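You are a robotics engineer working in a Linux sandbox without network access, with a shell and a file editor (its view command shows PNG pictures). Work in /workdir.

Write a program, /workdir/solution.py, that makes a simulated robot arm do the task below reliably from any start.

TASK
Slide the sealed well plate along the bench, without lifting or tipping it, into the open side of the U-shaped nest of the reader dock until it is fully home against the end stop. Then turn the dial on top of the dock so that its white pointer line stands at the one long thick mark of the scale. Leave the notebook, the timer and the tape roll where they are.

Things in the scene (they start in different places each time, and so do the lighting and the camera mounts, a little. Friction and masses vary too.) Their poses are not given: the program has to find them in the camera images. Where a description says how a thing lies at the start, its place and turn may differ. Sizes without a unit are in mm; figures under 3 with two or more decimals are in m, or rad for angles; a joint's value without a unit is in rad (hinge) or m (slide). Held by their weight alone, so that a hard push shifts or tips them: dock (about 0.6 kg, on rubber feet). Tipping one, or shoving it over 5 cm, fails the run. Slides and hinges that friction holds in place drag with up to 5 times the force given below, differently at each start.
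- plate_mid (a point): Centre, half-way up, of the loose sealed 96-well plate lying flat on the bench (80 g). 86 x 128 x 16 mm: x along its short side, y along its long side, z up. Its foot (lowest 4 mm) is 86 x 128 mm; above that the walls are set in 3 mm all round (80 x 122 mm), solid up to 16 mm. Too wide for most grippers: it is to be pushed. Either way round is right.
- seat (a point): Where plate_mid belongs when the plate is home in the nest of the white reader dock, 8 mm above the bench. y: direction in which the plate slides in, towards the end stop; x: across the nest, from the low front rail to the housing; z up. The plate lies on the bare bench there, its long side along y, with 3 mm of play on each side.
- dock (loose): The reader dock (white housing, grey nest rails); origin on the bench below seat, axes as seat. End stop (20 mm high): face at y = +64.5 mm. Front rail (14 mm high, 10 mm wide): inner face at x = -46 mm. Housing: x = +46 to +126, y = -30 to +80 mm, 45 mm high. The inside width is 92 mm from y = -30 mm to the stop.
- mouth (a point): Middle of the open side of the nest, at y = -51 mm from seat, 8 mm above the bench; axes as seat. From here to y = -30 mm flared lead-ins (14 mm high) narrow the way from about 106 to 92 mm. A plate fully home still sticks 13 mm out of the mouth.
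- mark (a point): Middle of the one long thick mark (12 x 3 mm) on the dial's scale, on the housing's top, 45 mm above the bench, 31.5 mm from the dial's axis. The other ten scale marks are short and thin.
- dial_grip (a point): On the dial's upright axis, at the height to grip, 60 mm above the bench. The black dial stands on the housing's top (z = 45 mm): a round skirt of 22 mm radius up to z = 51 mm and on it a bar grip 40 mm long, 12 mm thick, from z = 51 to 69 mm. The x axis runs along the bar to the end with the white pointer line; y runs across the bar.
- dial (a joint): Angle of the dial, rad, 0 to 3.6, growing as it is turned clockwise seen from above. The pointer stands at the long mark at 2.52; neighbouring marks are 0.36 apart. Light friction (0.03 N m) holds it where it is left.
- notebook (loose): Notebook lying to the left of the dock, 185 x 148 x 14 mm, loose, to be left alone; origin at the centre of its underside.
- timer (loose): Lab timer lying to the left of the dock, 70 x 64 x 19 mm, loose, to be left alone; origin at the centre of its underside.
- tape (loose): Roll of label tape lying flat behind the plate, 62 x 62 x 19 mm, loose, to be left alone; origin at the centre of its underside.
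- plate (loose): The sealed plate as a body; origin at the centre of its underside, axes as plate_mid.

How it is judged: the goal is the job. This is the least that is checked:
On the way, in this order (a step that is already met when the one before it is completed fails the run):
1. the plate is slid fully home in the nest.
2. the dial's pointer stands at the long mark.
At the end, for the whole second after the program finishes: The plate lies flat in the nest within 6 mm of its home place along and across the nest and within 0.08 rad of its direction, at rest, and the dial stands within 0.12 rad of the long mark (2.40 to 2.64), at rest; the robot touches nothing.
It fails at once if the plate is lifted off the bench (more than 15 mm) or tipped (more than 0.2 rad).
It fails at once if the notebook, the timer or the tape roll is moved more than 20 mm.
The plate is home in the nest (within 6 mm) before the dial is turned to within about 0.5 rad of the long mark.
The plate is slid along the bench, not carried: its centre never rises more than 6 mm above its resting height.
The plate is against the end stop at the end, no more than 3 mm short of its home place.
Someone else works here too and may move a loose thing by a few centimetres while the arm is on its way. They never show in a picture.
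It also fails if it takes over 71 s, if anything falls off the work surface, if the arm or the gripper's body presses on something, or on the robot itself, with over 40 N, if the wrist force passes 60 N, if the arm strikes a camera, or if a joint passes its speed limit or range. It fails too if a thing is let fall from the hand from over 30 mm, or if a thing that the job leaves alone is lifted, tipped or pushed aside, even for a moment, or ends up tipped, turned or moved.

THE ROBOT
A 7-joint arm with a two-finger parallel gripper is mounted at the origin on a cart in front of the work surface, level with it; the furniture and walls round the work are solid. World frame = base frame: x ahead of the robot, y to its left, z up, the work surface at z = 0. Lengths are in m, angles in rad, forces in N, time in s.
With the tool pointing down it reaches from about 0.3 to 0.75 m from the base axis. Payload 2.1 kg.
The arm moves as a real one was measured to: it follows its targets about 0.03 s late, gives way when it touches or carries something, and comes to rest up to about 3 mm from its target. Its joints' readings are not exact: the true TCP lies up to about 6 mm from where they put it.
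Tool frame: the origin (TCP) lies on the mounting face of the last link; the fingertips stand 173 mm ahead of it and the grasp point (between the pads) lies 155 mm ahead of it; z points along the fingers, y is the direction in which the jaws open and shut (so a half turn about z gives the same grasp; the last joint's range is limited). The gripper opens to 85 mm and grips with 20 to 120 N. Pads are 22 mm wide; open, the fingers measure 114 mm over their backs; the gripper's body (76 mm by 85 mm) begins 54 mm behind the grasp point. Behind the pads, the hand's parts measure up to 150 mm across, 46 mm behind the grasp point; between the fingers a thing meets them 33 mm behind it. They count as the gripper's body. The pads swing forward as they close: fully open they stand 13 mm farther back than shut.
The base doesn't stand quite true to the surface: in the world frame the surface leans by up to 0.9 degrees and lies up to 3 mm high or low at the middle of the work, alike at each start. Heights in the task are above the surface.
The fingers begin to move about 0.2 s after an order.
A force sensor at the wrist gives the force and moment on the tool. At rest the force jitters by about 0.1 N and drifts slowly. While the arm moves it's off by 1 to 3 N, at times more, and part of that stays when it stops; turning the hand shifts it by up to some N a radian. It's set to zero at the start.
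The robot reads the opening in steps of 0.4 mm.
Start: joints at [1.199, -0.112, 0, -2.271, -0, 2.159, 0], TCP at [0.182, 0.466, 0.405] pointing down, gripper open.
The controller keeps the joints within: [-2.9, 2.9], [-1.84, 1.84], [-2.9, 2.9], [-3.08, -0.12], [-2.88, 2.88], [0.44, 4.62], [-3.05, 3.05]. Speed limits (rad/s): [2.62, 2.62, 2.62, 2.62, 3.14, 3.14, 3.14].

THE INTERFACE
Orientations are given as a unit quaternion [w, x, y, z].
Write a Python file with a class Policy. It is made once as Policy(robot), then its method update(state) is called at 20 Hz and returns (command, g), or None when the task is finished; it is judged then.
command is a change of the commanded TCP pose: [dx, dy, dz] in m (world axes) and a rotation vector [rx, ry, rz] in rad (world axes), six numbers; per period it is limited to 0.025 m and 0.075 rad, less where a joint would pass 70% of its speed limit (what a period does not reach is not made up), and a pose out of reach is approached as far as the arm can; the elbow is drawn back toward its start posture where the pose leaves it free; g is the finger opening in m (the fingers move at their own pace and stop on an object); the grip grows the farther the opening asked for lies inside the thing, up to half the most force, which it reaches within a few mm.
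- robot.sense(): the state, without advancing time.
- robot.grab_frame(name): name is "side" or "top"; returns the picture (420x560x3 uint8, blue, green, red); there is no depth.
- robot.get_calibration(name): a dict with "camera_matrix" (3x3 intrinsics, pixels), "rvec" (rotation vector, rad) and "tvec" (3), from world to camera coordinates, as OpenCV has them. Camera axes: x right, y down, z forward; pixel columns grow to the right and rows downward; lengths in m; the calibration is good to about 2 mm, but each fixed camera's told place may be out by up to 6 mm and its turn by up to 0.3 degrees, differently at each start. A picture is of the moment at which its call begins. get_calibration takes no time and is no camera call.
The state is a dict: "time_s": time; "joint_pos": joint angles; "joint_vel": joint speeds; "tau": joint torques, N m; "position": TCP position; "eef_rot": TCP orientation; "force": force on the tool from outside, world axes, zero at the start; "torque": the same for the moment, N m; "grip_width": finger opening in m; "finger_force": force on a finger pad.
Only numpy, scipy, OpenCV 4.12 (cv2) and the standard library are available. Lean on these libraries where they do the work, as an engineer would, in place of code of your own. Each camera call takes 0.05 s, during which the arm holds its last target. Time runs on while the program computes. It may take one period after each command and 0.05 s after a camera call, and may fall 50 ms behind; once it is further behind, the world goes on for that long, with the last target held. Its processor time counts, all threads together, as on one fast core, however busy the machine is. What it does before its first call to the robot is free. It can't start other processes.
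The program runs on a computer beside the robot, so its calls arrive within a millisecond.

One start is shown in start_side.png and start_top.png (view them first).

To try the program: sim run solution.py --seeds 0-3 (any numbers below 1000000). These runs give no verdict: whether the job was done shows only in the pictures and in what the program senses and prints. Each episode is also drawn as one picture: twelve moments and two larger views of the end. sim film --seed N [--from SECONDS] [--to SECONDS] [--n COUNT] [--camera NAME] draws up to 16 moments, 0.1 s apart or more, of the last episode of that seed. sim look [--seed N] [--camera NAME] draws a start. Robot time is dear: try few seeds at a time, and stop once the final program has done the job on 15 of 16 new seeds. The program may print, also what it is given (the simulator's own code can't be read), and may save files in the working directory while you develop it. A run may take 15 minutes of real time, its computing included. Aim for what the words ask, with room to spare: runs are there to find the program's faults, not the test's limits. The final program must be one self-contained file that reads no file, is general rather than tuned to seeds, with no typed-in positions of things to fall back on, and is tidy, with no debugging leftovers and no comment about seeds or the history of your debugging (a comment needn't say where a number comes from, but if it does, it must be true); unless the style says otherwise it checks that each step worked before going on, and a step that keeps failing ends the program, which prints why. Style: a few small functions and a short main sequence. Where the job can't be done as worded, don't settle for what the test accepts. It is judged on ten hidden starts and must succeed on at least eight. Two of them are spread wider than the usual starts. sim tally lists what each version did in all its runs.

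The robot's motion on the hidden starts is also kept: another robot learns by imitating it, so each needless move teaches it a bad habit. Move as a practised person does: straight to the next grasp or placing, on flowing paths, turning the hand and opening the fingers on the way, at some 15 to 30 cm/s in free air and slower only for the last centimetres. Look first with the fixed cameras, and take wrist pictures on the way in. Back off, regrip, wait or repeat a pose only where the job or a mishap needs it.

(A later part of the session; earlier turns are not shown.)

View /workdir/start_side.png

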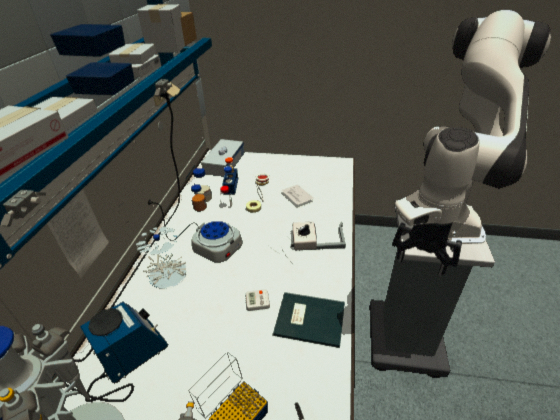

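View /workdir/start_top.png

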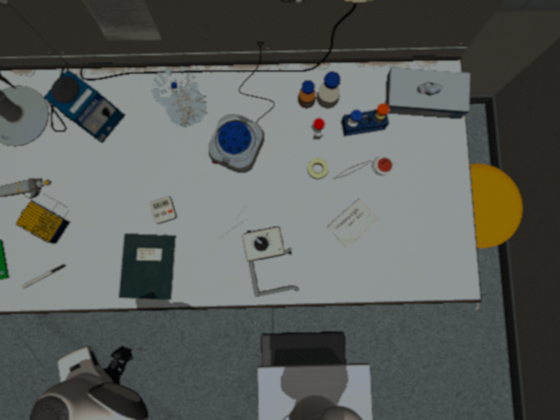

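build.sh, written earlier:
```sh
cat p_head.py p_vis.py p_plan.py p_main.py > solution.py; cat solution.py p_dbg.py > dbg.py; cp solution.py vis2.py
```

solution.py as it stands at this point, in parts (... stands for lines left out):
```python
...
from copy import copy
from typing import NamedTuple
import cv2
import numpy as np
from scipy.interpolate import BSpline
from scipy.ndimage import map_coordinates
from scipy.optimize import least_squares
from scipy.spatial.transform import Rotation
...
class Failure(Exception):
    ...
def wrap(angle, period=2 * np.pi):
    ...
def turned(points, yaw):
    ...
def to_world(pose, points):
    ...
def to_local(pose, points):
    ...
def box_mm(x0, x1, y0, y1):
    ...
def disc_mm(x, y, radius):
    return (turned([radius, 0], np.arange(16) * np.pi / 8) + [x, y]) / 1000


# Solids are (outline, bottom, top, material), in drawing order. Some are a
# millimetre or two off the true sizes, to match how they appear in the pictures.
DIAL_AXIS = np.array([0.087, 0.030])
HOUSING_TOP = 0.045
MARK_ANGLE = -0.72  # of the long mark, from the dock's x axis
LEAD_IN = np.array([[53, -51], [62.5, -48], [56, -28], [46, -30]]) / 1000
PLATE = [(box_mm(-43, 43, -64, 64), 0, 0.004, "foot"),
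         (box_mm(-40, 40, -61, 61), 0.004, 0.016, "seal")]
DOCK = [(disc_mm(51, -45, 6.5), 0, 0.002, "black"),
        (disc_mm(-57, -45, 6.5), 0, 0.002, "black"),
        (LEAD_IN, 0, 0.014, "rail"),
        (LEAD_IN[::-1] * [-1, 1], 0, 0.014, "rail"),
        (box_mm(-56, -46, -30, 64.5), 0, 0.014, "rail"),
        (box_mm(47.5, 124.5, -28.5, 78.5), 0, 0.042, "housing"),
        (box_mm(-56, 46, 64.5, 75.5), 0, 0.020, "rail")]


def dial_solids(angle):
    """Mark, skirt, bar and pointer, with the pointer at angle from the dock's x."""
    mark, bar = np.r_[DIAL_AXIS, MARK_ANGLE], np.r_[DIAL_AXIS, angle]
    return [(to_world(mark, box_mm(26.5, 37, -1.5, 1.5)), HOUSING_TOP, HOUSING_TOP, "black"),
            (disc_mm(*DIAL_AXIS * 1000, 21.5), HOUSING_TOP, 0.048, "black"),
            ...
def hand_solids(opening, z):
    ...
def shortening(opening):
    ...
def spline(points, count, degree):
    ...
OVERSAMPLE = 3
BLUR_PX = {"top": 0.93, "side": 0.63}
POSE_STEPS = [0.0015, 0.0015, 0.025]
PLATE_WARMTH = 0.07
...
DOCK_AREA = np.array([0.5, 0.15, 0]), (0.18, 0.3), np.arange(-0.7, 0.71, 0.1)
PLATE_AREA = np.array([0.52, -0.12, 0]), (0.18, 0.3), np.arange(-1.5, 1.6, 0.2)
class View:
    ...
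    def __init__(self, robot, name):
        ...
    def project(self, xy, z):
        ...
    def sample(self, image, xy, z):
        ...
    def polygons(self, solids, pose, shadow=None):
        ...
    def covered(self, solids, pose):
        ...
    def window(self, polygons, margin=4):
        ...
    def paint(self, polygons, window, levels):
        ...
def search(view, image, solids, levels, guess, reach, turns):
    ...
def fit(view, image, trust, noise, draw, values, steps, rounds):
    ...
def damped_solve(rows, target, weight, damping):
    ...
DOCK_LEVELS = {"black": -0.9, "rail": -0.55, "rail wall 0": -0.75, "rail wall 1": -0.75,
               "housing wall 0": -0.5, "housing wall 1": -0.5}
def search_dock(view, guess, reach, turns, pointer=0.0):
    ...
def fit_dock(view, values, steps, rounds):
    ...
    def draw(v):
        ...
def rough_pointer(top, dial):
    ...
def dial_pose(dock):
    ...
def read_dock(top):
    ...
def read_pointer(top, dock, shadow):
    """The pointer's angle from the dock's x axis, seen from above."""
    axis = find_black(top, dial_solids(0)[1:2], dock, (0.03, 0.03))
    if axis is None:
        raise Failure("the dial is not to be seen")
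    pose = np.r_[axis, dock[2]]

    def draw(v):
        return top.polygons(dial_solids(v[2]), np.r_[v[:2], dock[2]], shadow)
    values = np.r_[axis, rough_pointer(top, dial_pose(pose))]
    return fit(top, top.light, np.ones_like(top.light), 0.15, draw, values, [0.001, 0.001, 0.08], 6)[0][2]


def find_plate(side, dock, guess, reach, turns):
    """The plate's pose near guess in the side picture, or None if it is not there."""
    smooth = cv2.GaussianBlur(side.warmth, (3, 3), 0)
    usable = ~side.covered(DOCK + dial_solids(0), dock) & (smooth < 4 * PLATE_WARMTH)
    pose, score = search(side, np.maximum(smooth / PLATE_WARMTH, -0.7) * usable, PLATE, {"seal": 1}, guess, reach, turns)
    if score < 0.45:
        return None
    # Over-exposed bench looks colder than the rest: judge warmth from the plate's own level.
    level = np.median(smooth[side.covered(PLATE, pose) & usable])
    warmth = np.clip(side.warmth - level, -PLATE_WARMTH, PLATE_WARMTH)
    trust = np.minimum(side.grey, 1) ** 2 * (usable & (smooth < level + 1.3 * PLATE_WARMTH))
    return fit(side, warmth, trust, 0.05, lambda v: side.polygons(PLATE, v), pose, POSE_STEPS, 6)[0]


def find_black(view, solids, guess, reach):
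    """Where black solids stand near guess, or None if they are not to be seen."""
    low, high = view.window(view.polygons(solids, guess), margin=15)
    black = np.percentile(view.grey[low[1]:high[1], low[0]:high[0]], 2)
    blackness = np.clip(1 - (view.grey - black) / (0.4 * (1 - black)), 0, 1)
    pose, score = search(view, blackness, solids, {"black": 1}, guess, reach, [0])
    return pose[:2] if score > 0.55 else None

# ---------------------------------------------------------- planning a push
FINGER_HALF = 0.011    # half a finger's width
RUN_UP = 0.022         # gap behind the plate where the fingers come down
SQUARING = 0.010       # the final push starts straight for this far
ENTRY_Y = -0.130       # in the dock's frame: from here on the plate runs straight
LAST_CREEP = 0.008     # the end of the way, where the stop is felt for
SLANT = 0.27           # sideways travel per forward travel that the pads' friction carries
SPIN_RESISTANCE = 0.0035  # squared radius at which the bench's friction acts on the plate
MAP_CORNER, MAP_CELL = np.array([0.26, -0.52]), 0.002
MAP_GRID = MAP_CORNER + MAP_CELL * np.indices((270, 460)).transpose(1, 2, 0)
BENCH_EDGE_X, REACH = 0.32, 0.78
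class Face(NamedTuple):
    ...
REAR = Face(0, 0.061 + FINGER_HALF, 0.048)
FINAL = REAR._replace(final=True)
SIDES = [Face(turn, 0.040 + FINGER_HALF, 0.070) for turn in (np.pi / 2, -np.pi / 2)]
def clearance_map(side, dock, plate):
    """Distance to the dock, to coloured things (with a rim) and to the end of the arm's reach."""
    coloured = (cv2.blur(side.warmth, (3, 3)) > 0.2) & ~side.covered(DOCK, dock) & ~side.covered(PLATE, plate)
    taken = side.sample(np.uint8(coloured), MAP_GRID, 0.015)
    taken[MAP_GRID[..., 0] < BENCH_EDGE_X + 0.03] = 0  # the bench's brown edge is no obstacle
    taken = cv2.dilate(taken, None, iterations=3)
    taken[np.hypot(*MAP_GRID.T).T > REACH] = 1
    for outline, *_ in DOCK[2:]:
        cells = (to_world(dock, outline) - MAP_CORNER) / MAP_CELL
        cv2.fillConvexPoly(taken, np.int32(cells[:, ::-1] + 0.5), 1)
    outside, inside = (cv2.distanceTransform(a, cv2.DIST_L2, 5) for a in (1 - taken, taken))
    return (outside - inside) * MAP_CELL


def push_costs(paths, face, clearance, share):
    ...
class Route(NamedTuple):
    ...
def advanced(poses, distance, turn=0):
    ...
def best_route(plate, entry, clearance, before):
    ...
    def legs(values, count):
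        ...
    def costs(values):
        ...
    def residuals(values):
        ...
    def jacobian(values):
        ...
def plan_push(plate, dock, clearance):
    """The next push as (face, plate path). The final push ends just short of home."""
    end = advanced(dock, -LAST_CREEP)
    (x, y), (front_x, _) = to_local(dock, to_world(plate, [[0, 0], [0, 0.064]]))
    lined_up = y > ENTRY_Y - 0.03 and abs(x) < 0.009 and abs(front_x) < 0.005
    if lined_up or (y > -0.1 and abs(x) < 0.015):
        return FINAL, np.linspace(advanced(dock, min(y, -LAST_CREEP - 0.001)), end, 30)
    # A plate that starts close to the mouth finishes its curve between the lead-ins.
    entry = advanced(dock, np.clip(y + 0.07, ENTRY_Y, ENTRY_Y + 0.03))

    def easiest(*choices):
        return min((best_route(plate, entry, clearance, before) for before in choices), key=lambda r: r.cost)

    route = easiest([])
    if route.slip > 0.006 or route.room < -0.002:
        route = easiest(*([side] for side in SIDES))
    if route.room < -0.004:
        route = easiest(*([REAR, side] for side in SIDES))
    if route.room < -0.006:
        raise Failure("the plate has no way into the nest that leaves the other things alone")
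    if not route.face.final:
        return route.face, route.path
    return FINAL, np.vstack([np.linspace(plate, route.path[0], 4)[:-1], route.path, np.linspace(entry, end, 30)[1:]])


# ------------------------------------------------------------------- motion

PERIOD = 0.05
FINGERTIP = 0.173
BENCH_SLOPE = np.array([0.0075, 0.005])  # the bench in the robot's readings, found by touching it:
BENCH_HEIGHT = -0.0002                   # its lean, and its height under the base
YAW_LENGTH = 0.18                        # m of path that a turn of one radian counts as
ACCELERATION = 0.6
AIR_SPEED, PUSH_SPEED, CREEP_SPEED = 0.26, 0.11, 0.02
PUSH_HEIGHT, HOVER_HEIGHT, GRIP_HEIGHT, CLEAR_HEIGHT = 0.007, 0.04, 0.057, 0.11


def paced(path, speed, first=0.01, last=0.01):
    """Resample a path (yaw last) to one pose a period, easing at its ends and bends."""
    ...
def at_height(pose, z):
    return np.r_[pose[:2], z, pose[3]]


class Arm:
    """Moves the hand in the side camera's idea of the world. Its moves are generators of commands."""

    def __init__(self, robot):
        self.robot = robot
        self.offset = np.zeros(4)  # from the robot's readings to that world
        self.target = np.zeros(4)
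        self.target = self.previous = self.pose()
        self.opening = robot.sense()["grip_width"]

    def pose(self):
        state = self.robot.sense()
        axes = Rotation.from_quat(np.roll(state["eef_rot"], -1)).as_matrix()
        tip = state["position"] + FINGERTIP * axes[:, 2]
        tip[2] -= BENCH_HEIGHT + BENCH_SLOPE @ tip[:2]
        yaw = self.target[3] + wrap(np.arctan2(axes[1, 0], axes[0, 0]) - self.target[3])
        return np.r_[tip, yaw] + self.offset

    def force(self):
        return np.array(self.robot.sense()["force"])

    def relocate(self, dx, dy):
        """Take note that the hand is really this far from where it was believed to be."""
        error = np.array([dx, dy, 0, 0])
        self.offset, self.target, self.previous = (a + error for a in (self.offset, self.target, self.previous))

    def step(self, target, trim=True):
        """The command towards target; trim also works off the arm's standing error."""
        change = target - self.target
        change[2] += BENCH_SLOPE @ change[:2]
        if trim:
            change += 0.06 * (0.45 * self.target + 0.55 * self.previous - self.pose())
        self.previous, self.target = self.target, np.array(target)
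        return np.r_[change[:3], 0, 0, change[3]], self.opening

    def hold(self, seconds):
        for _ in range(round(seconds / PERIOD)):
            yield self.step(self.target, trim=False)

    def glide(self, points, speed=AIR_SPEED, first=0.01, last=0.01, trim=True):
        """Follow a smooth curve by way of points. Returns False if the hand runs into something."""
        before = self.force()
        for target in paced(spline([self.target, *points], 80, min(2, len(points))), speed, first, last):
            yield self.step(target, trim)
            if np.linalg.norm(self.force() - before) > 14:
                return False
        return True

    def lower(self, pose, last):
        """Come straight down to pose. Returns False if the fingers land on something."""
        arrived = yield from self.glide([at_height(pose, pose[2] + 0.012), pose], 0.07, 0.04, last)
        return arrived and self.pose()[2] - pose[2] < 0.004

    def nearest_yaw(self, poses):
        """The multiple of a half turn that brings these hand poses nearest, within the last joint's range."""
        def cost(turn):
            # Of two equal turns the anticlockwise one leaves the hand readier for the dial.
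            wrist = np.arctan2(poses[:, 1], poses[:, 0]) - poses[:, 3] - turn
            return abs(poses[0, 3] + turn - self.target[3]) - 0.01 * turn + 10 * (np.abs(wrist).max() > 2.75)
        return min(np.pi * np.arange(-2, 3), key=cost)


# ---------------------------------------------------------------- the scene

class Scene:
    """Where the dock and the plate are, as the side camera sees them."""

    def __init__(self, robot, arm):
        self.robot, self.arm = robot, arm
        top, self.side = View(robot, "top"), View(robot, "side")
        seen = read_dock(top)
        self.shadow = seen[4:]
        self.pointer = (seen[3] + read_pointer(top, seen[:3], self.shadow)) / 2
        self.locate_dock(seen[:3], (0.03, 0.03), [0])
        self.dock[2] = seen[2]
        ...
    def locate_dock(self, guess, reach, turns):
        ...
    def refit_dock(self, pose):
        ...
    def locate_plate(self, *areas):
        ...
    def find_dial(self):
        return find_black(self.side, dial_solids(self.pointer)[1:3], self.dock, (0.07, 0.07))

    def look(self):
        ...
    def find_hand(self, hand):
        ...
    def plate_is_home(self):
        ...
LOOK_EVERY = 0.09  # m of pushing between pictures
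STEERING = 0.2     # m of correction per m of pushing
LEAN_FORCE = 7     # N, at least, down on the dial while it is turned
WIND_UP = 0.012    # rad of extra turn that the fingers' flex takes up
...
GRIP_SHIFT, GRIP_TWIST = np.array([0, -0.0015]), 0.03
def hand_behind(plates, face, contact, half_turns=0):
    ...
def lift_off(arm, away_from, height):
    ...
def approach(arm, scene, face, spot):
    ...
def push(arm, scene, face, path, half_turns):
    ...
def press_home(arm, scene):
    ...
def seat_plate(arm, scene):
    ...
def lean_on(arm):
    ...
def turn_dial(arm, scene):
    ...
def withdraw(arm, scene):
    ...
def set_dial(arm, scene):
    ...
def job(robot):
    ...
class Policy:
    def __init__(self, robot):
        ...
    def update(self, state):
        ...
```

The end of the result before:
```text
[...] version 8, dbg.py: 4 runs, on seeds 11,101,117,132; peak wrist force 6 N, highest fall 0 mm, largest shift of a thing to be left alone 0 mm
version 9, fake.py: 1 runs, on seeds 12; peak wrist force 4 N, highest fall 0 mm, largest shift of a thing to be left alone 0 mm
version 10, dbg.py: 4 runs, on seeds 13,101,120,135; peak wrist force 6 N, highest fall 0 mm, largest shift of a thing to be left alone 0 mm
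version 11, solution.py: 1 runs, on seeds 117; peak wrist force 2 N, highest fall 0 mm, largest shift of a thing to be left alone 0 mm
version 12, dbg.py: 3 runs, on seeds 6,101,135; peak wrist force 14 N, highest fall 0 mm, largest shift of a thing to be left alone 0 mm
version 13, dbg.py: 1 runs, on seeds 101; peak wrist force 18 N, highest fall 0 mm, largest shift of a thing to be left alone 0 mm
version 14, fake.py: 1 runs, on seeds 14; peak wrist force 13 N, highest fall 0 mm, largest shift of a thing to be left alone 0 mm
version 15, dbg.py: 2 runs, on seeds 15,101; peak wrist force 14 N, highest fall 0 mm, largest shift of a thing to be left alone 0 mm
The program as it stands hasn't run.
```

```bash
cd /workdir && python3 - <<'E'
import re
def sub(f,a,b):
    s=open(f).read(); assert s.count(a)==1,(f,a,s.count(a)); open(f,'w').write(s.replace(a,b))
sub('p_head.py','''DOCK = [(disc_mm(51, -45, 6.5), 0, 0.002, "black"),
        (disc_mm(-57, -45, 6.5), 0, 0.002, "black"),
        (LEAD_IN, 0, 0.014, "rail"),
        (LEAD_IN[::-1] * [-1, 1], 0, 0.014, "rail"),
        (box_mm(-56, -46, -30, 64.5), 0, 0.014, "rail"),
        (box_mm(47.5, 124.5, -28.5, 78.5), 0, 0.042, "housing"),
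        (box_mm(-56, 46, 64.5, 75.5), 0, 0.020, "rail")]
''','''DOCK_FEET = [(disc_mm(x, -45, 6.5), 0, 0.002, "black") for x in (51, -57)]
DOCK_BODY = [(LEAD_IN, 0, 0.014, "rail"),
             (LEAD_IN[::-1] * [-1, 1], 0, 0.014, "rail"),
             (box_mm(-56, -46, -30, 64.5), 0, 0.014, "rail"),
             (box_mm(47.5, 124.5, -28.5, 78.5), 0, 0.042, "housing"),
             (box_mm(-56, 46, 64.5, 75.5), 0, 0.020, "rail")]
DOCK = DOCK_FEET + DOCK_BODY
''')
sub('p_plan.py','in DOCK[2:]:','in DOCK_BODY:')
sub('p_vis.py','''    axis = find_black(top, dial_solids(0)[1:2], dock, (0.03, 0.03))
''','''    _, skirt, _, _ = dial_solids(0)
    axis = find_black(top, [skirt], dock, (0.03, 0.03))
''')
sub('p_vis.py','''    pose, score = search(side, np.maximum(smooth / PLATE_WARMTH, -0.7) * usable, PLATE, {"seal": 1}, guess, reach, turns)
''','''    likeness = np.maximum(smooth / PLATE_WARMTH, -0.7) * usable
    pose, score = search(side, likeness, PLATE, {"seal": 1}, guess, reach, turns)
''')
sub('p_main.py','''        return find_black(self.side, dial_solids(self.pointer)[1:3], self.dock, (0.07, 0.07))
''','''        _, skirt, bar, _ = dial_solids(self.pointer)
        return find_black(self.side, [skirt, bar], self.dock, (0.07, 0.07))
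''')
sub('p_main.py','''            # Of two equal turns the anticlockwise one leaves the hand readier for the dial.
            wrist = np.arctan2(poses[:, 1], poses[:, 0]) - poses[:, 3] - turn
''','''            wrist = np.arctan2(poses[:, 1], poses[:, 0]) - poses[:, 3] - turn
            # Of two equal turns the anticlockwise one leaves the hand readier for the dial.
''')
sub('p_main.py','''BENCH_SLOPE = np.array([0.0075, 0.005])  # the bench in the robot's readings, found by touching it:
BENCH_HEIGHT = -0.0002                   # its lean, and its height under the base
YAW_LENGTH = 0.18                        # m of path that a turn of one radian counts as
''','''# The bench in the robot's readings, found by touching it: its lean, and its height under the base.
BENCH_SLOPE, BENCH_HEIGHT = np.array([0.0075, 0.005]), -0.0002
YAW_LENGTH = 0.18  # m of path that a turn of one radian counts as
''')
sub('p_main.py','''    """Where the dock and the plate are, as the side camera sees them."""
''','''    """Where the dock and the plate are, as the side camera sees them.

    plate moves on with the hand during a push; seen_plate is where the last picture had it.
    """
''')
sub('p_plan.py','''    return FINAL, np.vstack([np.linspace(plate, route.path[0], 4)[:-1], route.path, np.linspace(entry, end, 30)[1:]])
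''','''    lead, run_in = np.linspace(plate, route.path[0], 4), np.linspace(entry, end, 30)
    return FINAL, np.vstack([lead[:-1], route.path, run_in[1:]])
''')
sub('p_vis.py','''    return pose[:2] if score > 0.55 else None
''','''    return pose[:2] if score > 0.55 else None

''')
E
sh build.sh; awk 'length>118' solution.py; grep -n -B4 "^# ---" solution.py | head -50; tail -20 solution.py; sim run solution.py --seeds 200-203
```

```text
22-class Failure(Exception):
23-    """The job cannot go on; the message says why."""
24-
25-
26:# ---------------------------------------------------------------- geometry
--
98-    knots = np.clip(np.arange(-degree, spans + degree + 1) / spans, 0, 1)
99-    return BSpline(knots, np.array(points), degree)(np.linspace(0, 1, count))
100-
101-
102:# ------------------------------------------------------------------ vision
--
311-    pose, score = search(view, blackness, solids, {"black": 1}, guess, reach, [0])
312-    return pose[:2] if score > 0.55 else None
313-
314-
315:# ---------------------------------------------------------- planning a push
--
451-    lead, run_in = np.linspace(plate, route.path[0], 4), np.linspace(entry, end, 30)
452-    return FINAL, np.vstack([lead[:-1], route.path, run_in[1:]])
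453-
454-
455:# ------------------------------------------------------------------- motion
--
543-            return abs(poses[0, 3] + turn - self.target[3]) - 0.01 * turn + 10 * (np.abs(wrist).max() > 2.75)
544-        return min(np.pi * np.arange(-2, 3), key=cost)
545-
546-
547:# ---------------------------------------------------------------- the scene
--
609-        x, y = to_local(self.dock, self.plate[:2])
610-        return abs(x) < 0.01 and y > -0.005
611-
612-
613:# ------------------------------------------------------------------ the job
        before = copy(scene)
        yield from set_dial(arm, scene)
        drift = to_local(before.refit_dock(before.dock), scene.refit_dock(before.dock)[:2])[1]
        print(f"the end stop drew {1000 * drift:+.1f} mm away from the plate meanwhile")
        if drift > 0.0015 or not scene.plate_is_home():
            yield from seat_plate(arm, scene)
            yield from arm.glide(lift_off(arm, scene.plate, CLEAR_HEIGHT))
        print("done: the plate is home and the dial is set")
    except Failure as reason:
        print("stopped:", reason)
        if arm.target[2] < CLEAR_HEIGHT:
            yield from arm.glide([at_height(arm.target, CLEAR_HEIGHT + 0.01)])


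class Policy:
    def __init__(self, robot):
        self.commands = job(robot)

    def update(self, state):
        return next(self.commands, None)
seed 200: ran (18.67 s, 0.17 s of it while the program computed)
  peaks (forces smoothed over 0.04 s; joint_speed as a share of its limit): {'wrist_N': 11.74, 'joint_speed': 0.42}
  printed:
    the pointer stands -0.003 rad past the long mark
    the end stop drew +0.2 mm away from the plate meanwhile
    done: the plate is home and the dial is set
seed 201: ran (17.83 s, 0.18 s of it while the program computed)
  peaks (forces smoothed over 0.04 s; joint_speed as a share of its limit): {'wrist_N': 15.05, 'joint_speed': 0.48}
  printed:
    the pointer stands -0.001 rad past the long mark
    the end stop drew -0.3 mm away from the plate meanwhile
    done: the plate is home and the dial is set
seed 202: ran (16.32 s, 0.17 s of it while the program computed)
  peaks (forces smoothed over 0.04 s; joint_speed as a share of its limit): {'wrist_N': 11.44, 'joint_speed': 0.44}
  printed:
    the pointer stands -0.002 rad past the long mark
    the end stop drew +0.7 mm away from the plate meanwhile
    done: the plate is home and the dial is set
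seed 203: ran (17.75 s, 0.2 s of it while the program computed)
  peaks (forces smoothed over 0.04 s; joint_speed as a share of its limit): {'wrist_N': 10.71, 'joint_speed': 0.48}; upsets: ['plate was moved 23 mm at 2.5 s']
  printed:
    things lie otherwise than planned: planning again
    the pointer stands +0.053 rad past the long mark
    the end stop drew -0.9 mm away from the plate meanwhile
    done: the plate is home and the dial is set
seed 200 drawn, picture: /workdir/pics/film_49_200.png
seed 201 drawn, picture: /workdir/pics/film_49_201.png
seed 202 drawn, picture: /workdir/pics/film_49_202.png
seed 203 drawn, picture: /workdir/pics/film_49_203.png
4 run
```

View /workdir/pics/film_49_200.png

View /workdir/pics/film_49_203.png

View /workdir/pics/film_49_201.png

View /workdir/pics/film_49_202.png

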